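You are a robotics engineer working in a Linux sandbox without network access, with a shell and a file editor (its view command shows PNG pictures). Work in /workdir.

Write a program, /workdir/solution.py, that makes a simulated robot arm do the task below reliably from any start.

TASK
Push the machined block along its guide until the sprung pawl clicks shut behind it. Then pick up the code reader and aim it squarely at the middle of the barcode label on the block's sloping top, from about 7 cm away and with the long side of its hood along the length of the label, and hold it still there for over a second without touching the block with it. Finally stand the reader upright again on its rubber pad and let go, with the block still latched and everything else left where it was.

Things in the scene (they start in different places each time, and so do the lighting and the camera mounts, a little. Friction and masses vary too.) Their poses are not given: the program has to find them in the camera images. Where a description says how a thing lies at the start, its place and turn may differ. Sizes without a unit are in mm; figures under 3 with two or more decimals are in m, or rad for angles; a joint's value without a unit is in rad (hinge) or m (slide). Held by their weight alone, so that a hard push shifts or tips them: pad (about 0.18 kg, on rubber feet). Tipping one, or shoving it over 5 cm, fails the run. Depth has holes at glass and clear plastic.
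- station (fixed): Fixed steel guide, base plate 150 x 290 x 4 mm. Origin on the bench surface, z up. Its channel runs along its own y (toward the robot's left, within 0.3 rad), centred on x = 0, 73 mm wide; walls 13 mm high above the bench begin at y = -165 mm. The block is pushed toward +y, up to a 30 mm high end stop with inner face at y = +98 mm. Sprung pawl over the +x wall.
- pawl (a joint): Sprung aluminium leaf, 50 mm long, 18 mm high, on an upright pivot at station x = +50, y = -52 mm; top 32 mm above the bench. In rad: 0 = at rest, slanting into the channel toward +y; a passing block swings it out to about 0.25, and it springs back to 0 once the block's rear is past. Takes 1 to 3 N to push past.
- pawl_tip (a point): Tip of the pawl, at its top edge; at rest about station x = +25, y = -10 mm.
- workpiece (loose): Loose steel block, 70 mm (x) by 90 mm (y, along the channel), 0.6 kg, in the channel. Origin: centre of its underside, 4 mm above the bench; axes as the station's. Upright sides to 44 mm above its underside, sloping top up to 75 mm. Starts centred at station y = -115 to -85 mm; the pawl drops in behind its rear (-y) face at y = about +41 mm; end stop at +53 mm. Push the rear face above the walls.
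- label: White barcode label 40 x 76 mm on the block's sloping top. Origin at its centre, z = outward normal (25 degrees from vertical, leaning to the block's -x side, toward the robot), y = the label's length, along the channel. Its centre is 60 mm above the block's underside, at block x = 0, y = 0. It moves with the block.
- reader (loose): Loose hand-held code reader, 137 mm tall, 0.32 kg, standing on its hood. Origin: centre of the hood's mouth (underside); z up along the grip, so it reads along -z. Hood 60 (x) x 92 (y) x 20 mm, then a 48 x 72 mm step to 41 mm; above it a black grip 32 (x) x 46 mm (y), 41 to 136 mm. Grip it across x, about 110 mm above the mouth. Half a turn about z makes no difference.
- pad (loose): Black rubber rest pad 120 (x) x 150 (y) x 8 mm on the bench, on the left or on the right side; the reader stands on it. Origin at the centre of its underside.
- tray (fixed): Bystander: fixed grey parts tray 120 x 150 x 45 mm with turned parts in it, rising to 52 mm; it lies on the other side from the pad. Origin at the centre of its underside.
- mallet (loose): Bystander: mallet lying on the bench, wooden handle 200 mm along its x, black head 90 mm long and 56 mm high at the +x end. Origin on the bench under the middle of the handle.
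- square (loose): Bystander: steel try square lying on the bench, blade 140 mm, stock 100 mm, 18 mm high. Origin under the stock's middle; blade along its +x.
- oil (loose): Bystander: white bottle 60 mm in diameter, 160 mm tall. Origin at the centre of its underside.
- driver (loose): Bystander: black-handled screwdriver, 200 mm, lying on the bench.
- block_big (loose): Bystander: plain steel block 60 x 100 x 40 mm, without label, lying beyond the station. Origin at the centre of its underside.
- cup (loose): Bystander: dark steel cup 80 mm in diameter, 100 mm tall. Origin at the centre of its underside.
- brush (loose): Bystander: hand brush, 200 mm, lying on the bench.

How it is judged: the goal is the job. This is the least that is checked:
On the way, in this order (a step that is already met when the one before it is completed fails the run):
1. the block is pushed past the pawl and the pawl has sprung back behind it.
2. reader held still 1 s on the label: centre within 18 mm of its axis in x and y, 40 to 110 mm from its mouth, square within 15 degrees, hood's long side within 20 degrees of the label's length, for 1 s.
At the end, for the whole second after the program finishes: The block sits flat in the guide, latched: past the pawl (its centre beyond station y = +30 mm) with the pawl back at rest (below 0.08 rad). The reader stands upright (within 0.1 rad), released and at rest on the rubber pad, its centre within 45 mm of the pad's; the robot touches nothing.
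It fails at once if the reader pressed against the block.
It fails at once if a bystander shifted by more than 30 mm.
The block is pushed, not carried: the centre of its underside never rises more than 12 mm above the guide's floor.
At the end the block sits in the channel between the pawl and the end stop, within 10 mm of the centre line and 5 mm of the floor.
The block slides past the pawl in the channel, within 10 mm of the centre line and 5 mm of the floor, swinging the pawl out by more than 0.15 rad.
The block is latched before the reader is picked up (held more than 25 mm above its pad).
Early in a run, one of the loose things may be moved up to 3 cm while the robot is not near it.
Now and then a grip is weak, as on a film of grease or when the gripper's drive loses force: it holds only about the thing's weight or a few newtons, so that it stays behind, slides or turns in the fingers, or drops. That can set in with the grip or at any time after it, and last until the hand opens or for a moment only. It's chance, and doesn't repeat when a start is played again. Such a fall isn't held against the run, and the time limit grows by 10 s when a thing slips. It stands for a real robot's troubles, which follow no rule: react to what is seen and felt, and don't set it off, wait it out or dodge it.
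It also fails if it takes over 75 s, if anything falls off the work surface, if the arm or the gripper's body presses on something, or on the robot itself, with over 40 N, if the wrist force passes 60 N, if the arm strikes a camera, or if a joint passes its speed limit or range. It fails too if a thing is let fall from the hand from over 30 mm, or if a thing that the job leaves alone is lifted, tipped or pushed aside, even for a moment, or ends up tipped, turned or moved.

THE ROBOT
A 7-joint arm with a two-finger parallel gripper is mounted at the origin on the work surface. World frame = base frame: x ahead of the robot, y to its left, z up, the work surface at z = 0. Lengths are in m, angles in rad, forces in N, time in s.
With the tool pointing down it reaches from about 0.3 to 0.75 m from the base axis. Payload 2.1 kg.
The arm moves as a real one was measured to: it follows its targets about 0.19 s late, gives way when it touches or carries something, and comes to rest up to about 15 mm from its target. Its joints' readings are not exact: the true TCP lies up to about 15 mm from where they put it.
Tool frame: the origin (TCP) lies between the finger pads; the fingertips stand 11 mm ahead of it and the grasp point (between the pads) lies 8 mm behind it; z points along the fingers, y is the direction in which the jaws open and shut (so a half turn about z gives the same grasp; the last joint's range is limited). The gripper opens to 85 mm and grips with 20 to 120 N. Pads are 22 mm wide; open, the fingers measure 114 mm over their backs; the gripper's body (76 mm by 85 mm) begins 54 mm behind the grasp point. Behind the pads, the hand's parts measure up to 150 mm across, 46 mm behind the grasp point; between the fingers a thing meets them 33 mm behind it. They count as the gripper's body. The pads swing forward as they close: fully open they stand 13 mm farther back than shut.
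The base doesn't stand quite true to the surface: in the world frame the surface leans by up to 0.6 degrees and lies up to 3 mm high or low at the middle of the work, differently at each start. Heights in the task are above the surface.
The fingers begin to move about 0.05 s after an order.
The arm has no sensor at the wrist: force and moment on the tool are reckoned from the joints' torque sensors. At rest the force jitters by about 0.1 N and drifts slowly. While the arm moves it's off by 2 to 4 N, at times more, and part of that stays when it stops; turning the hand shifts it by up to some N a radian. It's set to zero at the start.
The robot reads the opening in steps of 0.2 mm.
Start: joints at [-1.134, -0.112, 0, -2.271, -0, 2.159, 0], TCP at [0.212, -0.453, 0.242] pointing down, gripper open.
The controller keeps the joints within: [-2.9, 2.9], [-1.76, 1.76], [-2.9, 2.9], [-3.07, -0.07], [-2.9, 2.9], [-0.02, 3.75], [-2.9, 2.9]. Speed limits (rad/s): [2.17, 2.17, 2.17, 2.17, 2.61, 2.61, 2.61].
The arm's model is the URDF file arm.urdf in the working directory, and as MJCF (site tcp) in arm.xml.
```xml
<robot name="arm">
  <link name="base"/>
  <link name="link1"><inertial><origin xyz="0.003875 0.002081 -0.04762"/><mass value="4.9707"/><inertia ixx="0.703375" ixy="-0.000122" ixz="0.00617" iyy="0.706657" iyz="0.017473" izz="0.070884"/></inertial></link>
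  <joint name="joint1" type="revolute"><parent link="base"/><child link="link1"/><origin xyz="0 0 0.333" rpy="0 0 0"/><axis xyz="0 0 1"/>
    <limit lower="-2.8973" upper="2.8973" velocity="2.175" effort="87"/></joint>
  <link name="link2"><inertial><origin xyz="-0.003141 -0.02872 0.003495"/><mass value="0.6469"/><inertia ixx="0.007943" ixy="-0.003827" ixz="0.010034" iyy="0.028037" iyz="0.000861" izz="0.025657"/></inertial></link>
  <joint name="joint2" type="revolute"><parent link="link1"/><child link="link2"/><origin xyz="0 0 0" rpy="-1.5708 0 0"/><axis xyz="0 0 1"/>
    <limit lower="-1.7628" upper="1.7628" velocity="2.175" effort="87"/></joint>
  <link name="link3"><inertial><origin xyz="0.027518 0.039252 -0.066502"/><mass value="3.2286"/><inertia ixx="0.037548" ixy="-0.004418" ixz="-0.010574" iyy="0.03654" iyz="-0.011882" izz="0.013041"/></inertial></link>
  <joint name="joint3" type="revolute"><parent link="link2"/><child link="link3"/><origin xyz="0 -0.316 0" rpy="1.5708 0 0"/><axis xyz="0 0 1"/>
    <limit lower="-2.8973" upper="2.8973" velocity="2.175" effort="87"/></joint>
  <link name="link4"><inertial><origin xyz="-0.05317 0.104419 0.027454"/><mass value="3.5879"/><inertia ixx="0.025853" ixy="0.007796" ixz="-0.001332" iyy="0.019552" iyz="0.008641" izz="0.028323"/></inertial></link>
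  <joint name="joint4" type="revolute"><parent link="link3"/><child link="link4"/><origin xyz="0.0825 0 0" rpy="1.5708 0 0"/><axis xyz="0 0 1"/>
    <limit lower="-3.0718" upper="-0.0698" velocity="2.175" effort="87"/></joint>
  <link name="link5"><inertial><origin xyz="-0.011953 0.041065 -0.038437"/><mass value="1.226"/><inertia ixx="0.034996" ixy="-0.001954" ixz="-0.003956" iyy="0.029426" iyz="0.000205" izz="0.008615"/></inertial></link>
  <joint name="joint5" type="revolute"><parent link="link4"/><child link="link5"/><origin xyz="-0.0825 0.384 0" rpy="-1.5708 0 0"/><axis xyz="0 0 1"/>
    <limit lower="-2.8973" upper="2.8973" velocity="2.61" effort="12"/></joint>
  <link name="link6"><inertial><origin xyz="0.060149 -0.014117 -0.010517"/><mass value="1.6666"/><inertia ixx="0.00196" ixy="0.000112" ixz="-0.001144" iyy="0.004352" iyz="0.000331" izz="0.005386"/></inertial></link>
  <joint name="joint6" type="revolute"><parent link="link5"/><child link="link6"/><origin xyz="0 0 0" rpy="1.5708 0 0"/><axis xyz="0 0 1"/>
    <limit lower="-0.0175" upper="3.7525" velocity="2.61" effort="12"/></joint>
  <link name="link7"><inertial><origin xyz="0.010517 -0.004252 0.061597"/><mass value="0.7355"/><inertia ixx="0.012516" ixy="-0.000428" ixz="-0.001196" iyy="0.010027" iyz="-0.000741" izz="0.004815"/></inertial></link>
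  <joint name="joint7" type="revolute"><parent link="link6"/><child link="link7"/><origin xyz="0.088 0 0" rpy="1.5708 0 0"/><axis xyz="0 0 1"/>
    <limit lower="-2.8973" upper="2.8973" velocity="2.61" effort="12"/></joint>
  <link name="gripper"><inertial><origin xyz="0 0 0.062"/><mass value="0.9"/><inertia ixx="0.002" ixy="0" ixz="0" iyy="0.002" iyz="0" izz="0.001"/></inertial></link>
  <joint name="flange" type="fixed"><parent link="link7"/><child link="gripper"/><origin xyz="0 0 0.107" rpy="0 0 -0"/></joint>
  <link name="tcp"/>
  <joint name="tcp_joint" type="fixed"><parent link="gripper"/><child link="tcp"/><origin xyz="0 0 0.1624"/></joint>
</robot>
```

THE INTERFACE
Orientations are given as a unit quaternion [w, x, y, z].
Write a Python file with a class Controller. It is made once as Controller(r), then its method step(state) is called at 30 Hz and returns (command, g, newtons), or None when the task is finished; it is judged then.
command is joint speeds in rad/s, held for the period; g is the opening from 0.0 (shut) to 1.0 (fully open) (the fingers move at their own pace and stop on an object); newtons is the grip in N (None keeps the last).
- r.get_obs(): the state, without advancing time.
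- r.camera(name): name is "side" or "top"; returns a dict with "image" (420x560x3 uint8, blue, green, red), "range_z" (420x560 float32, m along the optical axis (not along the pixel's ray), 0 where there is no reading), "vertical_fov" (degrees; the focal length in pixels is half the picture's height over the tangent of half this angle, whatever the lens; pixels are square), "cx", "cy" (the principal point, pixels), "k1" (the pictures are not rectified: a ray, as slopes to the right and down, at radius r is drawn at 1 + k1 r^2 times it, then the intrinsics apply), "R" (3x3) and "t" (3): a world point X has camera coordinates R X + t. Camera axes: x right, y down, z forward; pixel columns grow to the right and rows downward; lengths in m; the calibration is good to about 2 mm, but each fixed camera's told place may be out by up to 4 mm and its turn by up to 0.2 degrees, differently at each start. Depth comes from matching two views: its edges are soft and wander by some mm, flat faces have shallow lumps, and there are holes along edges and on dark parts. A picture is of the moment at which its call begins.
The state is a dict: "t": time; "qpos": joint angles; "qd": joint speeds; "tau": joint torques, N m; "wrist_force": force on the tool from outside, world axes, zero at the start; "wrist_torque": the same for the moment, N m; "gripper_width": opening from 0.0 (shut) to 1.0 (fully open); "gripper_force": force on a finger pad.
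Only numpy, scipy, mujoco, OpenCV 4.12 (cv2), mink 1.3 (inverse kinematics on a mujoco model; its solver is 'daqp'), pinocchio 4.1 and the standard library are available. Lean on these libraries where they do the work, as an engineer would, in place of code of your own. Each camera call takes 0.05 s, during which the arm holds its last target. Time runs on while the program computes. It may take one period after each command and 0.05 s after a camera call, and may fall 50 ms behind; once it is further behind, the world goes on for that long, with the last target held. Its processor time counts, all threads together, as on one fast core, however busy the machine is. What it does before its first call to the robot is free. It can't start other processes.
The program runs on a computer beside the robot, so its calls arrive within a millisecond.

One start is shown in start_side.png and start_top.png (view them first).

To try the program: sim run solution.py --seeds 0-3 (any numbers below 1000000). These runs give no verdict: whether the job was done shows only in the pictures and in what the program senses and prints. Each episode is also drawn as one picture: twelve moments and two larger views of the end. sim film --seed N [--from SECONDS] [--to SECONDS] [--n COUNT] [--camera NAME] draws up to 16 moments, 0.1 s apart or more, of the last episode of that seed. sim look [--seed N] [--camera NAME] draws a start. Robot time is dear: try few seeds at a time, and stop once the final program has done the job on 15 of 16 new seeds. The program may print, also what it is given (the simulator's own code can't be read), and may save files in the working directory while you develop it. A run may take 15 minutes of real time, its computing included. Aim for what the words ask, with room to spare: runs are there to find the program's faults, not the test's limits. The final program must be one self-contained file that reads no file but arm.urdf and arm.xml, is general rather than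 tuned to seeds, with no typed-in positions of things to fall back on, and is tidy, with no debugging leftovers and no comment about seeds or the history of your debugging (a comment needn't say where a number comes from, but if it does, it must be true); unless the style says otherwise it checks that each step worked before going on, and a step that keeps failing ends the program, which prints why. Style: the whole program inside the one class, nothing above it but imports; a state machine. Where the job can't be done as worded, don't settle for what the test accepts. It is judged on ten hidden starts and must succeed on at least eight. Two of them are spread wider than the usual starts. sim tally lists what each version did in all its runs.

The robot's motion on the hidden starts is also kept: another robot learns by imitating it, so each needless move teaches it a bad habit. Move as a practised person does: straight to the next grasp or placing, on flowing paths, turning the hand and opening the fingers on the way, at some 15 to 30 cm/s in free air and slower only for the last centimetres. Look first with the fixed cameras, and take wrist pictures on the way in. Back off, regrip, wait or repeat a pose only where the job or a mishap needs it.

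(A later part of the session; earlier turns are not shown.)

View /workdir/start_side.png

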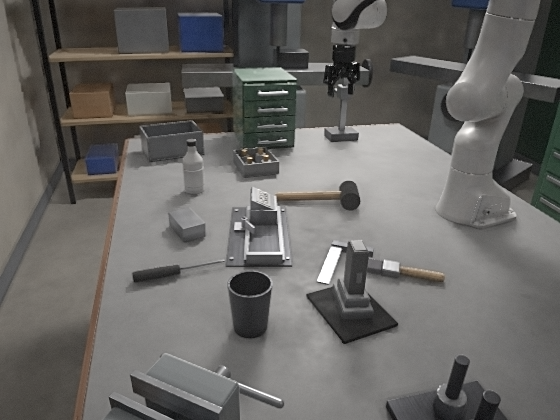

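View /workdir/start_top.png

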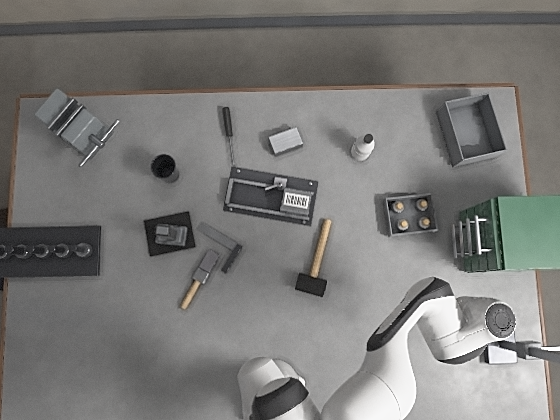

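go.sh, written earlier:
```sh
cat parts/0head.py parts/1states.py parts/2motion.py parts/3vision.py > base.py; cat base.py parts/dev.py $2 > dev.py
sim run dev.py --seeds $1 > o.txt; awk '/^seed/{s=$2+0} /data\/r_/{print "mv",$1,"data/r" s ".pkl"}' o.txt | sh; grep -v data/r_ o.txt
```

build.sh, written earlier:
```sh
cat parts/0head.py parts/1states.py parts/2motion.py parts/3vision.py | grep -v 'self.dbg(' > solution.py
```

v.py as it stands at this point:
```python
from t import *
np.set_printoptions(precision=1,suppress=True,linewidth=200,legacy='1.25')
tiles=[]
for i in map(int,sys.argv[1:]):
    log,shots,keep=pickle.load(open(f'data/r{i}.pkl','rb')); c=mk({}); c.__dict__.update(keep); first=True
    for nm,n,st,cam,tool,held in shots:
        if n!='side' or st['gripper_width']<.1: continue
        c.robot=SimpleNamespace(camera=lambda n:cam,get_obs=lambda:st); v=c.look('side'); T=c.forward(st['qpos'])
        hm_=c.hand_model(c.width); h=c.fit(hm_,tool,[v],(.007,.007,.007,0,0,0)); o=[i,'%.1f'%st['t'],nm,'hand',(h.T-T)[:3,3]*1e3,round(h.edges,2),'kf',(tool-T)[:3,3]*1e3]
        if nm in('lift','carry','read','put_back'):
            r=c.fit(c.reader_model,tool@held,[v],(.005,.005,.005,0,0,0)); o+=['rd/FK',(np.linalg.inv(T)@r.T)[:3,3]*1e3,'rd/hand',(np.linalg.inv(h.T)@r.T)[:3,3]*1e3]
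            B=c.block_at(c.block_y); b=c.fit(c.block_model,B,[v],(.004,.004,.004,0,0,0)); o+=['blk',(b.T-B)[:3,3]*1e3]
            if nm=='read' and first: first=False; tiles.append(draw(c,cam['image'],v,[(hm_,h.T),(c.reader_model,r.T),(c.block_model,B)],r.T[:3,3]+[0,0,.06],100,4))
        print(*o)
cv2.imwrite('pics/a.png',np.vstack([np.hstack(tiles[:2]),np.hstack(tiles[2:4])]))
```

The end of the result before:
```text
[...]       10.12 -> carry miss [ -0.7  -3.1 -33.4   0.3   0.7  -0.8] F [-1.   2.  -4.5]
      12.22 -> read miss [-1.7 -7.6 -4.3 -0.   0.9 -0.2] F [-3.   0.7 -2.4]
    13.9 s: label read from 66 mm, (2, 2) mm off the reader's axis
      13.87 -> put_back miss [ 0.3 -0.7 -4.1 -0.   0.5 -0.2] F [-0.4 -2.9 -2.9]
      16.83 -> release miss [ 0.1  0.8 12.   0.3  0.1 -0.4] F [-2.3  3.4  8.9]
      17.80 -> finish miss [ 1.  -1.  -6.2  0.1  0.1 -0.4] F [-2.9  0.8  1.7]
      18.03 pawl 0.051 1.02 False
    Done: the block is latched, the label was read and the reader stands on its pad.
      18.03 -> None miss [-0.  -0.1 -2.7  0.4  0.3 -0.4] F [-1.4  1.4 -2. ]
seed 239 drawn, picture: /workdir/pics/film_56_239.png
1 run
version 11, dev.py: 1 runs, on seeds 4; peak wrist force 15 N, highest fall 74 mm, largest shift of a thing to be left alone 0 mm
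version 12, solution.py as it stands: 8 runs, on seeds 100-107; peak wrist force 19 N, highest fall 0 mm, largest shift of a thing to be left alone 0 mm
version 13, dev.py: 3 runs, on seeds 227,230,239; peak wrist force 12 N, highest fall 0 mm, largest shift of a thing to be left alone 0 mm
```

```bash
cd /workdir; sh build.sh; python - <<'E'
import pickle,numpy as np,re
for i in (230,227,239):
    log=pickle.load(open(f'data/r{i}.pkl','rb'))[0]
    t=np.array([l[1]['t'] for l in log]); p=np.array([l[3][:3,3] for l in log]); v=np.linalg.norm(p[3:]-p[:-3],axis=1)/(t[3:]-t[:-3])
    k=[j for j,l in enumerate(log) if l[0]=='read']; m=k[len(k)//2]; d=np.linalg.norm(p-p[m],axis=1); ok=np.flatnonzero(d<.001); print(i,'within 1 mm for %.2f s'%(t[ok[-1]]-t[ok[0]]))
print(' '.join('%s%d'%((log[j][0] or '-')[:2]+':' if log[j][0]!=log[j-4][0] else '',100*v[j]) for j in range(0,len(v),4)))
s=open('solution.py').read()
print('unused',[n for n in re.findall(r'def (\w+)',s)+re.findall(r'^    ([A-Z_]+) =',s,re.M) if len(re.findall(r'\b'+n+r'\b',s))<2]); print([l for l in s.splitlines() if len(l)>120 or re.search('seed|dbg',l)])
E
sed -n 60,375p solution.py
```

```text
230 within 1 mm for 1.83 s
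227 within 1 mm for 1.80 s
239 within 1 mm for 1.80 s
su:1 re:0 7 21 28 27 27 27 27 27 28 28 27 27 27 24 22 22 19 12 6 1 pu:0 1 4 6 4 6 10 13 14 15 15 14 12 7 6 0 0 re:0 0 6 22 26 22 25 33 31 27 26 27 28 28 27 27 24 18 16 10 5 2 gr:0 0 0 0 li:0 0 2 8 ca:16 19 23 27 28 28 27 27 27 27 27 26 24 28 20 re:6 0 0 0 0 0 0 0 0 0 0 pu:0 6 19 28 28 27 27 27 27 27 27 27 27 26 23 17 12 6 3 1 0 re:1 5 3 0 7 20 20 4
unused ['__init__', 'step']
[]
    READ_DISTANCE = .07
    READ_TIME = 1.2
    # Ways to stand behind the block, best first: lean back, lean sideways, gap to the block.
    PUSH_STANCES = ((.25, 0, .022), (.25, -.2, .022), (.25, .2, .022), (.15, 0, .016), (.2, -.3, .016),
                    (.2, -.5, .014), (.1, -.5, .012), (.1, .2, .012))
    # The tool pointing down, with its jaws across the x axis.
    DOWN = np.array([[0., -1, 0, 0], [-1, 0, 0, 0], [0, 0, -1, 0], [0, 0, 0, 1]])
    HALF_TURN = np.diag([-1., -1, 1, 1])
    UP = np.array([0., 0, 1])

    def __init__(self, r):
        cv2.setNumThreads(0)
        self.robot = r
        self.random = np.random.default_rng(0)
        self.camera_shift = {"top": np.zeros(3), "side": np.zeros(3)}
        self.rays = {}
        self.build_models()
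        self.build_arm()
        self.opening = 1.
        self.departure = []
        self.is_latched = self.is_read = self.given_up = False
        self.failures = Counter()
        self.sense(r.get_obs())
        self.start_servo()
        self.activity = self.survey()

    def step(self, state):
        self.sense(state)
        while self.activity:
            try:
                return next(self.activity)
            except StopIteration as end:
                self.activity = end.value and end.value()
        return None

    def retry(self, state, why):
        """Go to a recovery state, unless the same thing has gone wrong too often."""
        self.failures[why] += 1
        if self.given_up or self.failures[why] >= self.ATTEMPTS:
            return self.give_up(why)
        print(f"{self.obs['t']:.1f} s: {why}; trying again")
        return state

    def give_up(self, why):
        """End the program, after one try at putting the reader down if it is in the hand."""
        print(f"Giving up: {why}")
        holding = self.load and not self.given_up
        self.given_up = True
        return self.put_back if holding else None

    # ------------------------------------------------------------------ states

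    def survey(self):
        """Find the bench, the station, the block, the reader, the pad and the hand."""
        views = top, side = self.look("top"), self.look("side")
        self.bench = self.find_bench(views)
        self.station = self.find_station(top, side)
        yield self.command()
        if self.station is None:
            return self.retry(self.survey, "the station is not to be seen")
        self.block_y = self.find_block(views, -.16, -.04)
        if self.block_y is None:
            return self.retry(self.survey, "the block is not to be seen")
        points, heights = self.scan(top)
        tall = [np.median(blob, axis=0) for blob in self.blobs(points, heights > .115)]
        reader = self.find_standing_reader(views, [place for place in tall if place[2] < .165])
        if reader is None or not self.find_pad(views, reader):
            return self.retry(self.survey, "the reader is not to be seen on its pad")
        self.reader = self.reader_at_start = self.handier(reader, self.grasp_pose(np.eye(4)))
        self.note_obstacles(points, heights)
        self.background = heights * (np.linalg.norm(points[..., :2] - reader[:2, 3], axis=2) > .07)
        self.calibrate_hand(side)
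        return self.reach_block

    def reach_block(self):
        """Swing the shut fingers down behind the block, checking on the way that it has not moved."""
        self.opening = 0.
        early, late = self.split(self.plan_push_approach(), .13)
        yield from self.follow(early)
        seen = self.find_block([self.look("side")], self.block_y - .045, self.block_y + .044)
        if seen is not None and seen < self.block_y - .013:
            late = self.bend(late, self.pose(self.station[:3, 1] * (seen - self.block_y)) @ late[-1])
            self.block_y = seen
        if (yield from self.follow(late, stop=self.presses(-self.UP, 12))):
            yield from self.withdraw(.03)
            self.block_y -= .02
            return self.retry(self.reach_block, "the fingers met something behind the block")
        return self.push

    def push(self):
        """Push the block along the channel until the end stop holds it."""
        along = self.station[:3, 1]
        jammed = self.presses(along, 35)

        def block_y(tool):
            return (tool - self.station)[:3, 3] @ along + self.FINGER_LEAD + self.BLOCK_HALF_LENGTH

        def stopped():
            return jammed() or (block_y(self.tool) > self.BLOCK_LATCHED_Y - .005 and self.stalled(along, .018))

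        goal = self.pose(along * (self.BLOCK_STOP_Y + .05 - block_y(self.wanted))) @ self.wanted
        yield from self.follow(self.path(goal, slow_out=.03, slow_in=.06, slow=.06, cruise=.15), stop=stopped)
        self.block_y = min(block_y(self.tool), self.BLOCK_STOP_Y)
        if self.block_y < self.BLOCK_LATCHED_Y - .01:
            yield from self.withdraw(.1)
            return self.retry(self.reach_block, "the block stuck short of the end stop")
        views = [self.look("top"), self.look("side")]
        self.update_standing_reader(views)
        self.find_pad(views, self.pad)
        behind = self.tool[:3, 3] - .015 * along
        self.departure = [behind + .005 * self.UP, behind + .15 * self.UP]
        return self.reach_reader

    def reach_reader(self):
        """Bring the open hand around the standing reader's grip, and see that the block is latched."""
        goal = self.grasp_pose(self.reader)
        offset = self.difference(self.wanted, goal)
        in_line = np.linalg.norm(offset[:2]) < .02 and np.linalg.norm(offset[3:]) < .3
        via = [] if in_line else [*self.departure, self.apply(goal, (0, 0, -.11))]
        poses = self.path(goal, via, slow_in=.015, slow=.06, turning=(.07, .07))
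        self.departure = []
        risen = np.argmax(poses[:, 2, 3] > .1)
        early, late = self.split(poses[risen:], .075)
        yield from self.follow(poses[:risen])
        self.opening = 1.
        yield from self.follow(early)
        side = self.look("side")
        self.calibrate_hand(side)
        self.update_standing_reader([side])
        late = self.bend(late, self.grasp_pose(self.reader))
        if (yield from self.follow(late, stop=self.presses(-self.UP, 12))):
            yield from self.withdraw(.08)
            return self.retry(self.search, "the hand met something on its way to the reader's grip")
        self.is_latched = self.is_latched or self.sees_latched(self.look("top"), side)
        if not self.is_latched:
            yield from self.withdraw(.1)
            return self.retry(self.reach_block, "the pawl has not shut behind the block")
        return self.grasp

    def grasp(self):
        """Close the fingers on the reader's grip."""
        yield from self.close_fingers()
        self.held = self.centred(np.linalg.inv(self.tool) @ self.reader)
        if abs(self.width - 2 * abs(self.held[1, :3]) @ self.READER[2][1]) > .005:
            yield from self.open_fingers()
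            yield from self.withdraw(.08)
            return self.retry(self.search, "the fingers did not close on the reader's grip")
        self.slips = 0
        self.load, self.load_point = self.READER_WEIGHT, self.apply(self.held, (0, 0, .055))
        return self.put_back if self.is_read or self.held_askew() else self.lift

    def lift(self):
        """Start for the label, and see that the reader comes along firmly held."""
        goal = self.aim_pose()
        poses = self.path(goal, [self.over(self.wanted, goal)], slow_out=.01, slow=.08, turning=(.06, .02))
        lifted = np.argmax(poses[:, 2, 3] > poses[0, 2, 3] + .045)
        if (yield from self.follow(poses[:lifted], stop=self.emptied)):
            return self.recover
        self.watch_reader(self.look("side"))
        if self.slips or self.obs["gripper_force"] < self.GRIP_FORCE / 4:
            return self.retry(self.put_back, "the grip on the reader is weak")
        self.course = poses[lifted:]
        return self.carry

    def carry(self):
        """Carry the reader to the label, correcting the aim from a picture taken on the way in."""
        early, late = self.split(self.course, .10)
        if (yield from self.follow(early, stop=self.emptied)):
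            return self.recover
        side = self.look("side")
        self.calibrate_hand(side)
        self.watch_reader(side)
        if not self.secure():
            return self.retry(self.put_back, "the reader is sliding out of the fingers")
        if (yield from self.follow(self.bend(late, self.aim_pose()), stop=self.emptied)):
            return self.recover
        return self.read

    def read(self):
        """Hold the reader still over the label, checking its aim before, during and after."""
        yield from self.rest(.8, until=self.still)
        first = None
        for pause, allowed in ((0, .008), (self.READ_TIME / 2, .012), (self.READ_TIME / 2, .012)):
            yield from self.rest(pause, until=self.emptied)
            if self.emptied():
                return self.recover
            top = self.look("top")
            if not self.watch_reader(top, self.look("side")):
                return self.retry(self.put_back, "the reader is not to be seen over the label")
            first = self.held if first is None else first
            crept = np.linalg.norm((self.held - first)[:3, 3] * (.6, .6, 1)) > .006
            self.slips += crept
            if not self.secure():
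                return self.retry(self.put_back, "the reader is sliding out of the fingers")
            label = np.linalg.inv(self.tool @ self.held) @ self.block_at(self.block_y) @ self.label_on_block
            miss = abs(label[:3, 3] + self.READ_DISTANCE * self.UP)
            if crept or max(miss * (1, 1, .6)) > allowed or min(abs(label.diagonal())) < np.cos(.12):
                return self.retry(self.correct_aim, "the reader is off the label")
        x, y, z = 1000 * label[:3, 3]
        print(f"{self.obs['t']:.1f} s: label read from {-z:.0f} mm, ({x:.0f}, {y:.0f}) mm off the reader's axis")
        self.is_read = True
        self.find_pad([top], self.pad)
        return self.put_back

    def correct_aim(self):
        """Move by just what the aim is off."""
        goal = self.moved(self.wanted, self.difference(self.tool, self.aim_pose()))
        goal[:3, 3] += self.error_map @ self.errors - self.bias
        yield from self.follow(self.path(goal, cruise=.08), stop=self.emptied)
        return self.read

    def put_back(self):
        """Carry the reader to its pad and lower it until the pad takes its weight."""
        rest, via = self.plan_return()
        if rest is None:
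            return self.give_up("there is no way to stand the reader on its pad")

        def pressed_down():
            return self.pose(-.04 * self.UP) @ rest @ np.linalg.inv(self.held)

        def landed():
            low = (self.tool @ self.held - rest)[2, 3] < .012
            return self.stalled(-self.UP, .006 if low else .018)

        poses = self.path(pressed_down(), via, slow_in=.052, slow=.04, turning=(.06 * self.held_askew(), .1))
        early, late = self.split(poses, .11)
        if len(early):
            if (yield from self.follow(early, stop=self.emptied)):
                return self.recover
            self.watch_reader(self.look("side"))
            late = self.bend(late, pressed_down())
        stopped = yield from self.follow(late, stop=lambda: self.emptied() or landed())
        if self.emptied():
            return self.recover
        if not stopped:
            return self.retry(self.put_back, "the reader has not come down on its pad")
        self.reader = rest
        return self.release

    def release(self):
        """Let go, draw back unless a new grip follows, and see that the reader stands."""
        yield from self.open_fingers()
        if not (self.is_read or self.given_up or self.held_askew()):
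            return self.reach_reader
        yield from self.withdraw(.075)
        if self.given_up:
            return None
        if not self.update_standing_reader([self.look("side")]):
            return self.retry(self.search, "the reader is not standing where it was put")
        return self.next_for_reader()

    def finish(self):
        """See that the block is still latched."""
        yield from self.rest(.5, until=self.still)
        if not self.sees_latched(self.look("top"), self.look("side")):
            return self.give_up("the block is no longer seen to be latched")
        print("Done: the block is latched, the label was read and the reader stands on its pad.")

    def recover(self):
        """The reader has left the fingers: see whether it still stands on its pad."""
        yield from self.open_fingers()
        yield from self.rest(.5, until=self.still)
        standing = self.update_standing_reader([self.look("side")]) and self.on_pad()
        return self.retry(self.next_for_reader() if standing else self.search, "the reader slipped from the fingers")

    def search(self):
        """Move the arm out of the top camera's way, and find the reader however it has come to rest."""
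        bearing = np.arctan2(self.tool[1, 3], self.tool[0, 3])
        bearing += -.9 if bearing > -.2 else .9
        aside = self.pose(turn=(0, 0, bearing)) @ self.pose((.42, 0, .32), (np.pi, 0, 0))
        yield from self.follow(self.path(aside, [np.r_[self.wanted[:2, 3], .3]], turning=(.05, 0)))
        yield from self.rest(.5, until=self.still)
        views = [self.look("top"), self.look("side")]
        points, heights = self.scan(views[0])
        new = heights - self.background > .016
        new[new] = self.distances(self.block_at(self.block_y), points[new], [self.BLOCK]) > .01
        reader = self.find_fallen_reader(views, sorted(self.blobs(points, new), key=len)[-2:])
        if reader is None:
            return self.retry(self.search, "the reader is nowhere to be seen")
        self.reader = reader
        self.note_obstacles(points, heights)
        self.find_pad(views, self.pad)
        return self.next_for_reader()

    def reach_fallen_reader(self):
        """Bring the open hand slantwise around the grip of the lying reader."""
        poses = self.plan_fallen_grasp()
        if poses is None:
            return self.give_up("the fallen reader lies where the hand cannot take it")
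        early, late = self.split(poses, .07)
        yield from self.follow(early)
        self.calibrate_hand(self.look("side"))
        if (yield from self.follow(late, stop=self.presses(-self.UP, 12))):
            yield from self.withdraw(.08)
            return self.retry(self.search, "the hand met something on its way to the reader's grip")
        return self.grasp

    def next_for_reader(self):
        """The state that follows from where the free reader is."""
        if self.reader[2, 2] < .85:
            return self.reach_fallen_reader
        if self.is_read and self.on_pad():
            return self.finish
        self.reader = self.handier(self.reader, self.grasp_pose(np.eye(4)))
        return self.reach_reader

    # ---------------------------------------------------------------- planning

    def grasp_pose(self, reader):
        return reader @ self.pose((0, 0, self.GRASP_HEIGHT)) @ self.DOWN

    def handier(self, reader, tool_on_reader):
        """The reader's pose or its half turn: the one that turns the hand less and spares the wrist's limit."""
        def effort(T):
            tool = T @ tool_on_reader
            heading = self.attitude(tool)[2]
```

```bash
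cd /workdir; python - <<'E'
def rep(s,a,b):
    assert s.count(a)==1,(s.count(a),a); return s.replace(a,b)
s=open('parts/1states.py').read()
s=rep(s,'''and see that the reader stands."""
''','''and see that the reader stands."""
        eased = self.pose((self.tool - self.wanted)[2, 3] * self.UP) @ self.wanted
        self.load = 0.
        yield from self.follow(self.bend([self.wanted] * 5, eased)[:3])
''')
s=rep(s,'''where it was put")
''','''where it was put")
        if self.is_read and not self.on_pad():
            return self.retry(self.next_for_reader(), "the reader stands off the middle of its pad")
''')
open('parts/1states.py','w').write(s)
E
sh go.sh 105 | grep -e ^seed -e ' s: ' -e Done; python - <<'E'
import pickle
print([(round(l[3][2,3].item()*1e3,1),round(l[1]['gripper_width']*85)) for l in pickle.load(open('/workdir/data/r105.pkl','rb'))[0] if l[0]=='release'][:18])
E
sh build.sh; sim run solution.py --seeds 300-307 | tee f1.txt | grep -v -e printed
```

```text
seed 105: ran (18.84 s, 0.29 s of it while the program computed)
    13.4 s: label read from 66 mm, (3, 4) mm off the reader's axis
    Done: the block is latched, the label was read and the reader stands on its pad.
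seed 105 drawn, picture: /workdir/pics/film_57_105.png
[(111.0, 31), (111.0, 31), (110.9, 31), (111.1, 31), (111.6, 31), (112.1, 33), (112.5, 37), (112.4, 42), (112.1, 47), (111.8, 52), (111.6, 57), (111.5, 62), (111.5, 66), (111.5, 71), (111.5, 76), (111.5, 80), (111.5, 84), (111.5, 85)]
seed 300: ran (18.22 s, 0.33 s of it while the program computed)
  peaks (forces smoothed over 0.04 s; joint_speed as a share of its limit): {'wrist_N': 12.55, 'joint_speed': 0.36}
    13.0 s: label read from 68 mm, (2, 1) mm off the reader's axis
    Done: the block is latched, the label was read and the reader stands on its pad.
seed 301: ran (20.21 s, 0.31 s of it while the program computed)
  peaks (forces smoothed over 0.04 s; joint_speed as a share of its limit): {'wrist_N': 11.19, 'joint_speed': 0.58}
    9.7 s: the grip on the reader is weak; trying again
    10.4 s: the reader slipped from the fingers; trying again
    15.5 s: label read from 69 mm, (4, 3) mm off the reader's axis
    Done: the block is latched, the label was read and the reader stands on its pad.
seed 302: ran (18.46 s, 0.34 s of it while the program computed)
  peaks (forces smoothed over 0.04 s; joint_speed as a share of its limit): {'wrist_N': 14.08, 'joint_speed': 0.49}
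    13.2 s: label read from 67 mm, (1, 3) mm off the reader's axis
    Done: the block is latched, the label was read and the reader stands on its pad.
seed 303: ran (19.62 s, 0.37 s of it while the program computed)
  peaks (forces smoothed over 0.04 s; joint_speed as a share of its limit): {'wrist_N': 13.2, 'joint_speed': 0.29}
    14.0 s: label read from 67 mm, (2, 2) mm off the reader's axis
    Done: the block is latched, the label was read and the reader stands on its pad.
seed 304: ran (18.54 s, 0.42 s of it while the program computed)
  peaks (forces smoothed over 0.04 s; joint_speed as a share of its limit): {'wrist_N': 10.18, 'joint_speed': 0.34}
    13.2 s: label read from 65 mm, (5, 3) mm off the reader's axis
    Done: the block is latched, the label was read and the reader stands on its pad.
seed 305: ran (18.39 s, 0.38 s of it while the program computed)
  peaks (forces smoothed over 0.04 s; joint_speed as a share of its limit): {'wrist_N': 12.53, 'joint_speed': 0.52}
    13.3 s: label read from 70 mm, (-3, 0) mm off the reader's axis
    Done: the block is latched, the label was read and the reader stands on its pad.
seed 306: ran (17.22 s, 0.34 s of it while the program computed)
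  peaks (forces smoothed over 0.04 s; joint_speed as a share of its limit): {'wrist_N': 10.55, 'joint_speed': 0.65}
    12.4 s: label read from 67 mm, (4, -2) mm off the reader's axis
    Done: the block is latched, the label was read and the reader stands on its pad.
seed 307: ran (17.43 s, 0.38 s of it while the program computed)
  peaks (forces smoothed over 0.04 s; joint_speed as a share of its limit): {'wrist_N': 13.41, 'joint_speed': 0.61}
    12.6 s: label read from 68 mm, (-0, -0) mm off the reader's axis
    Done: the block is latched, the label was read and the reader stands on its pad.
seed 300 drawn, picture: /workdir/pics/film_65_300.png
seed 301 drawn, picture: /workdir/pics/film_65_301.png
seed 302 drawn, picture: /workdir/pics/film_65_302.png
seed 303 drawn, picture: /workdir/pics/film_65_303.png
seed 304 drawn, picture: /workdir/pics/film_65_304.png
seed 305 drawn, picture: /workdir/pics/film_65_305.png
seed 306 drawn, picture: /workdir/pics/film_65_306.png
seed 307 drawn, picture: /workdir/pics/film_65_307.png
8 run
```

```bash
cd /workdir; sim run solution.py --seeds 308-315 | tee f2.txt | grep -v -e printed -e drawn; sim tally | tail -2
python - <<'E'
import re,cv2,numpy as np
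F=re.findall(r'/\S+png',open('/workdir/f1.txt').read()+open('/workdir/f2.txt').read()); T=[]
for f in F:
    a=cv2.imread(f); T.append(cv2.putText(np.hstack([a[770:1090,150:410],a[770:1090,740:1080]]),f[-7:-4],(5,20),0,.7,(0,255,255),2))
T+=[0*T[0]]*2
cv2.imwrite('/workdir/pics/a.png',np.vstack([np.hstack(T[i:i+3]) for i in range(0,18,3)]))
E
```

View /workdir/pics/a.png

View /workdir/pics/film_65_301.png

```text
seed 308: ran (18.67 s, 0.36 s of it while the program computed)
  peaks (forces smoothed over 0.04 s; joint_speed as a share of its limit): {'wrist_N': 13.06, 'joint_speed': 0.31}
    13.5 s: label read from 67 mm, (3, 4) mm off the reader's axis
    Done: the block is latched, the label was read and the reader stands on its pad.
seed 309: ran (18.48 s, 0.33 s of it while the program computed)
  peaks (forces smoothed over 0.04 s; joint_speed as a share of its limit): {'wrist_N': 11.68, 'joint_speed': 0.41}
    13.3 s: label read from 70 mm, (-0, -3) mm off the reader's axis
    Done: the block is latched, the label was read and the reader stands on its pad.
seed 310: ran (20.05 s, 0.33 s of it while the program computed)
  peaks (forces smoothed over 0.04 s; joint_speed as a share of its limit): {'wrist_N': 12.32, 'joint_speed': 0.43}
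    14.2 s: label read from 65 mm, (5, 3) mm off the reader's axis
    Done: the block is latched, the label was read and the reader stands on its pad.
seed 311: ran (20.1 s, 0.35 s of it while the program computed)
  peaks (forces smoothed over 0.04 s; joint_speed as a share of its limit): {'wrist_N': 12.28, 'joint_speed': 0.39}
    14.3 s: label read from 65 mm, (4, 4) mm off the reader's axis
    Done: the block is latched, the label was read and the reader stands on its pad.
seed 312: ran (18.29 s, 0.34 s of it while the program computed)
  peaks (forces smoothed over 0.04 s; joint_speed as a share of its limit): {'wrist_N': 17.32, 'joint_speed': 0.37}
    13.1 s: label read from 69 mm, (1, 2) mm off the reader's axis
    Done: the block is latched, the label was read and the reader stands on its pad.
seed 313: ran (27.41 s, 0.78 s of it while the program computed)
  peaks (forces smoothed over 0.04 s; joint_speed as a share of its limit): {'wrist_N': 10.27, 'joint_speed': 0.55}
    10.7 s: the fingers did not close on the reader's grip; trying again
    21.8 s: label read from 66 mm, (-4, -0) mm off the reader's axis
    Done: the block is latched, the label was read and the reader stands on its pad.
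seed 314: ran (19.02 s, 0.33 s of it while the program computed)
  peaks (forces smoothed over 0.04 s; joint_speed as a share of its limit): {'wrist_N': 17.42, 'joint_speed': 0.6}
    13.5 s: label read from 65 mm, (3, 0) mm off the reader's axis
    Done: the block is latched, the label was read and the reader stands on its pad.
seed 315: ran (18.67 s, 0.38 s of it while the program computed)
  peaks (forces smoothed over 0.04 s; joint_speed as a share of its limit): {'wrist_N': 12.21, 'joint_speed': 0.47}
    13.3 s: label read from 68 mm, (1, 3) mm off the reader's axis
    Done: the block is latched, the label was read and the reader stands on its pad.
8 run
version 14, dev.py: 1 runs, on seeds 105; peak wrist force 14 N, highest fall 0 mm, largest shift of a thing to be left alone 0 mm
version 15, solution.py as it stands: 16 runs, on seeds 300-315; peak wrist force 17 N, highest fall 0 mm, largest shift of a thing to be left alone 0 mm
```

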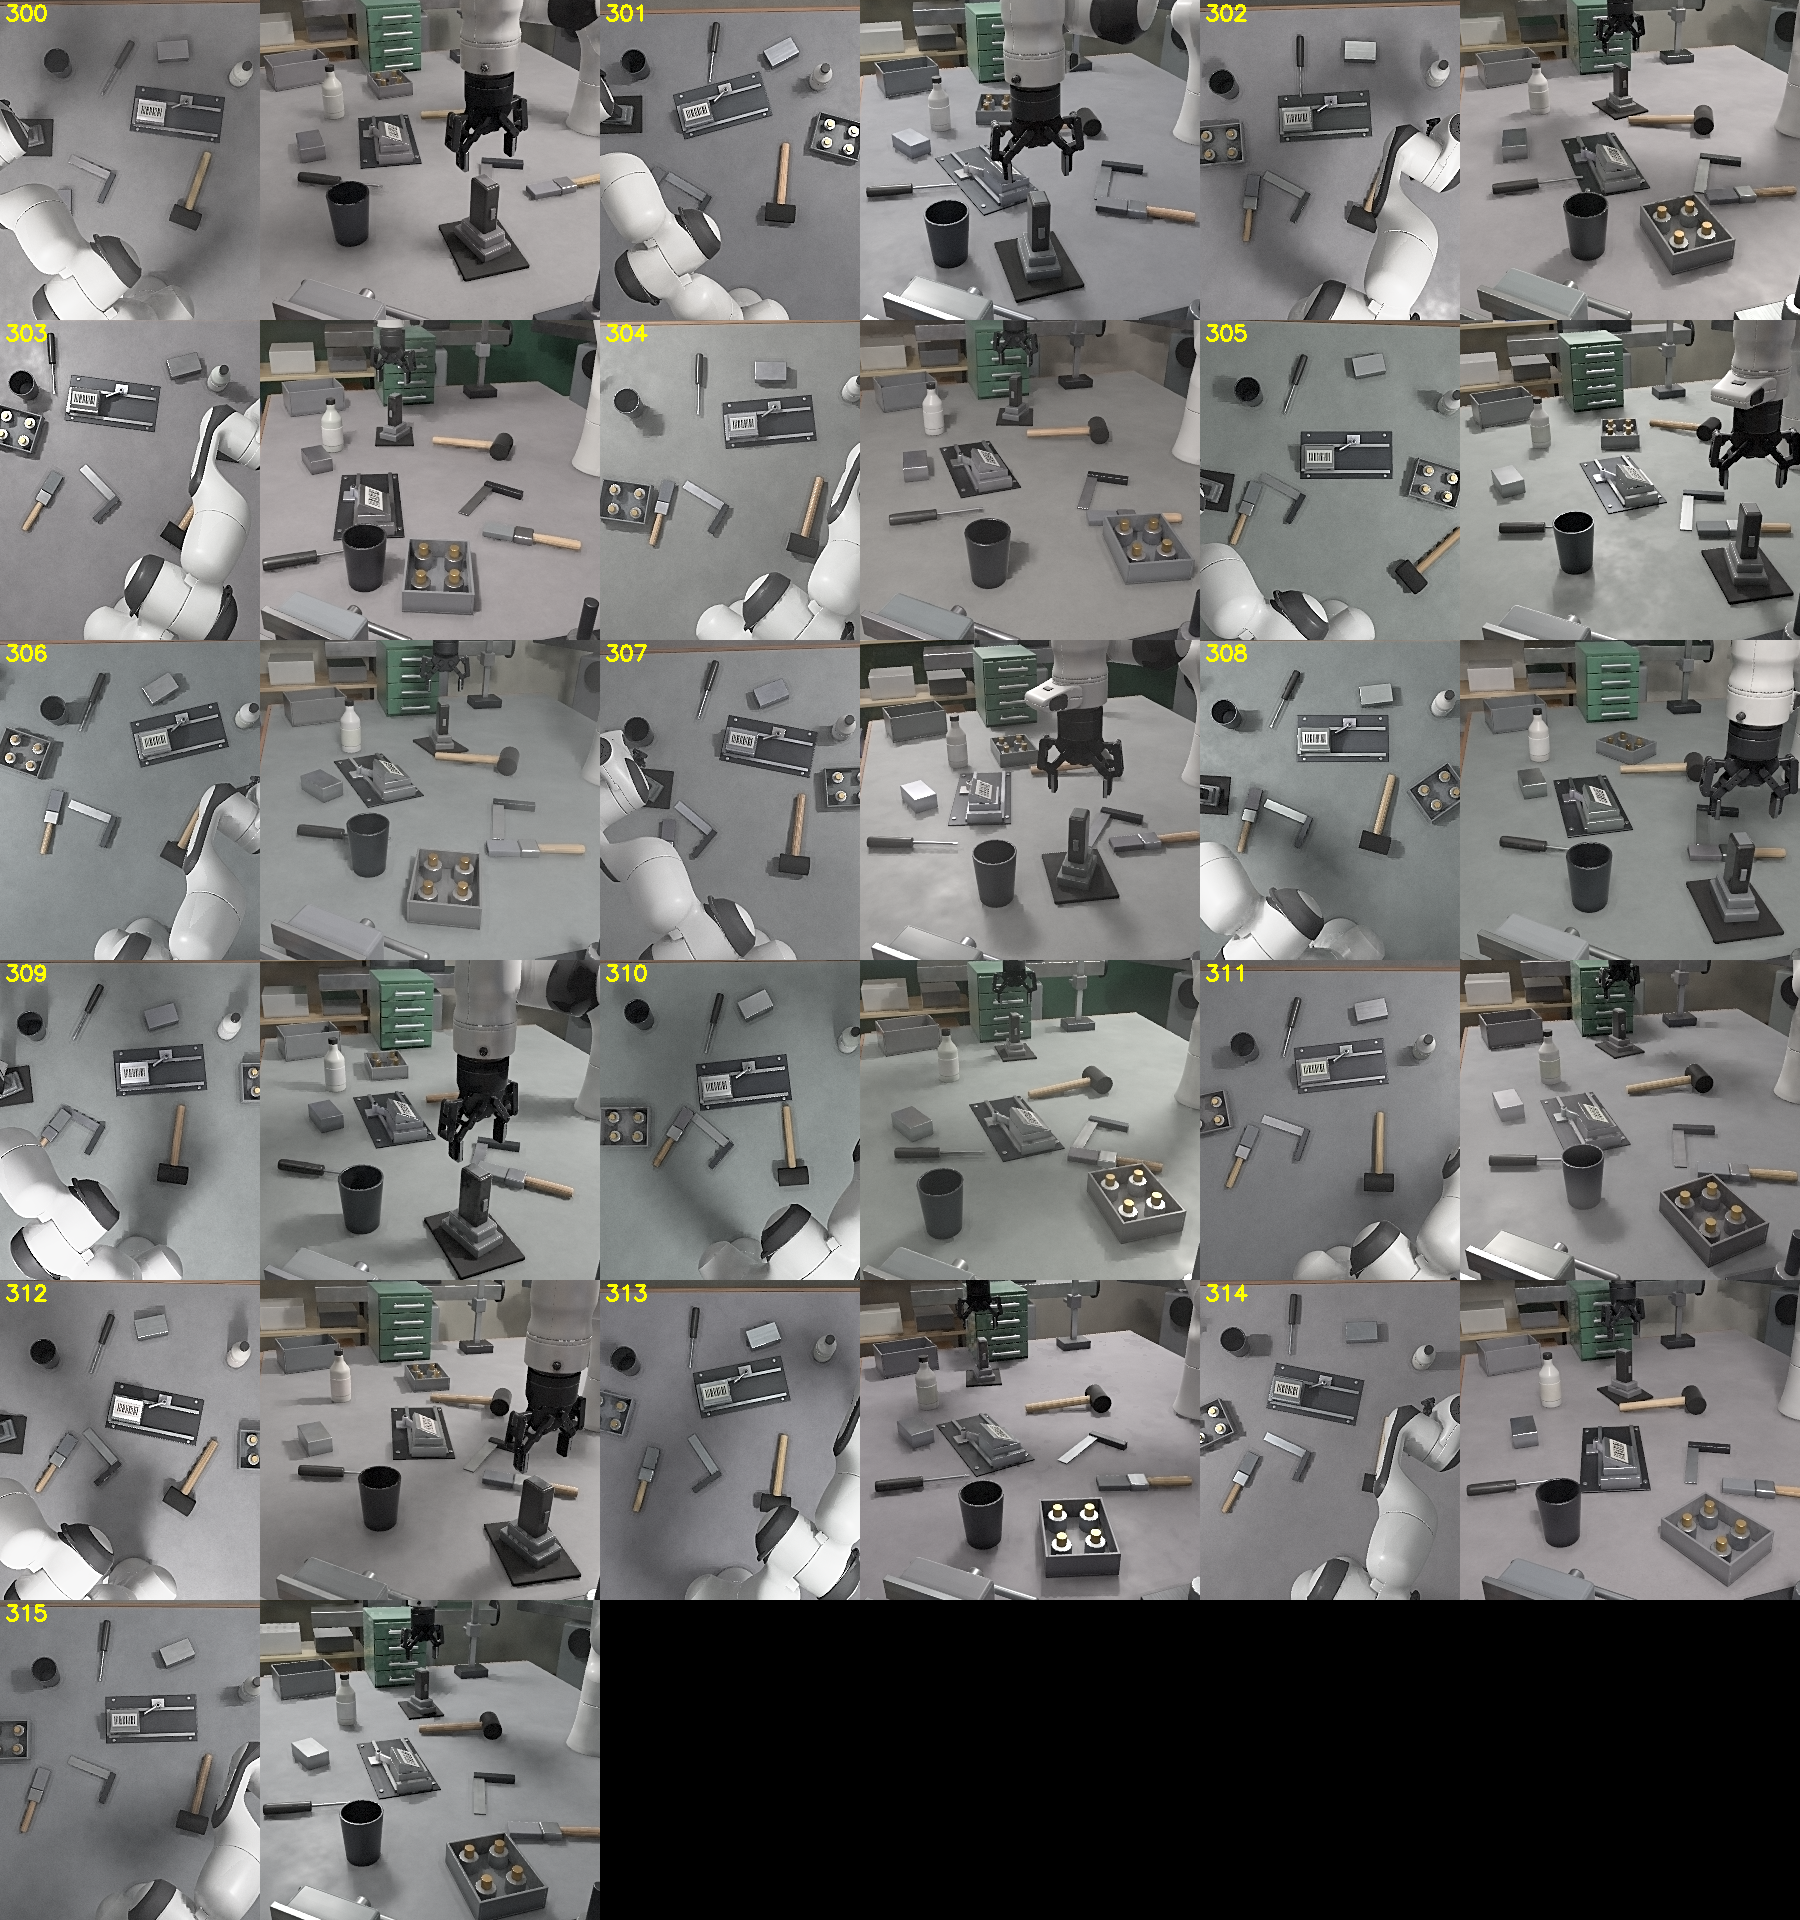

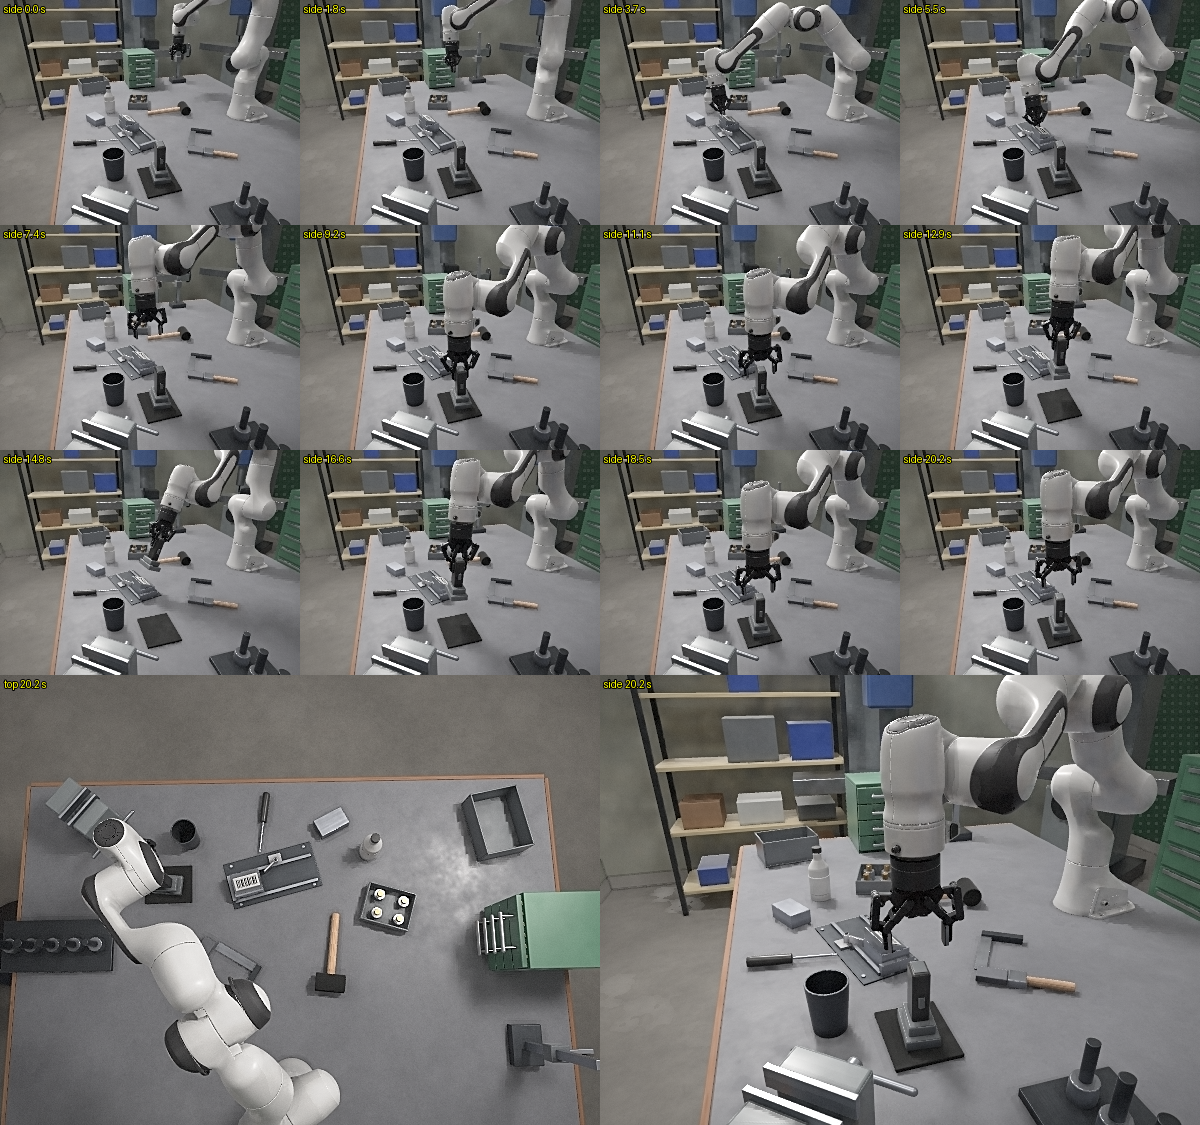

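```bash
cd /workdir; f=$(sim film --seed 313 --from 8.6 --to 10.3 --n 6 --camera side | awk '{print $2}'); python - <<E
import cv2
a=cv2.imread('$f'); print(a.shape); cv2.imwrite('pics/a.png',cv2.resize(a,None,fx=1.5,fy=1.5,interpolation=cv2.INTER_CUBIC))
E
```

View /workdir/pics/a.png

```text
(600, 1200, 3)
```

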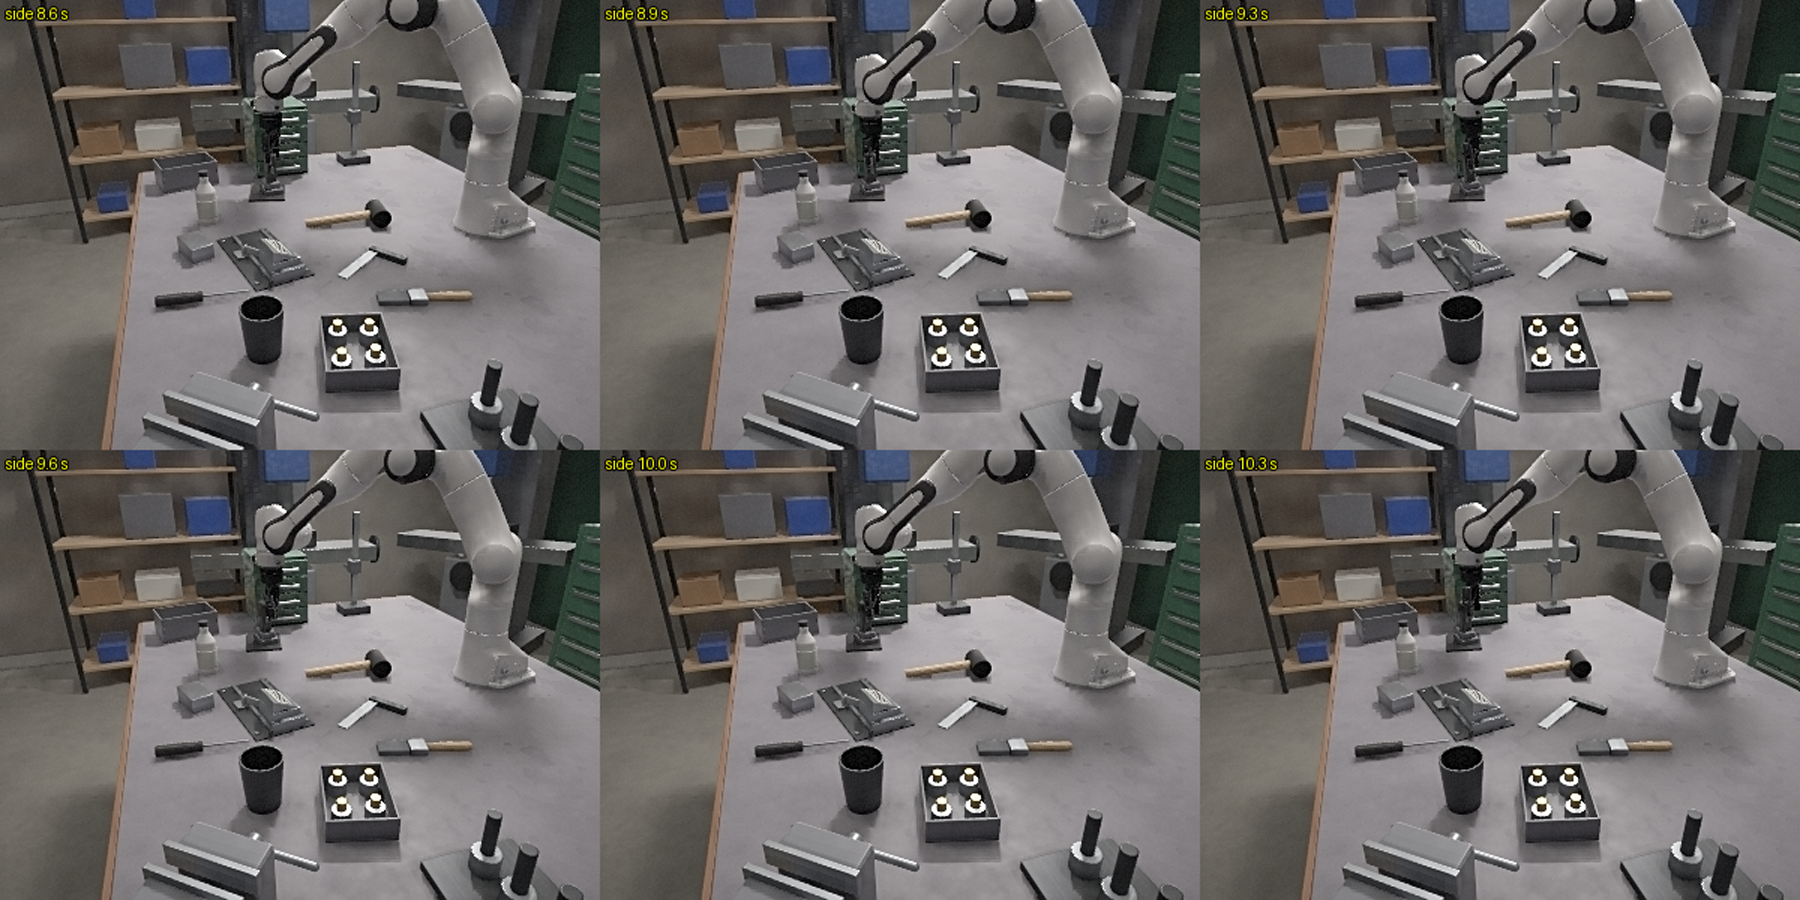

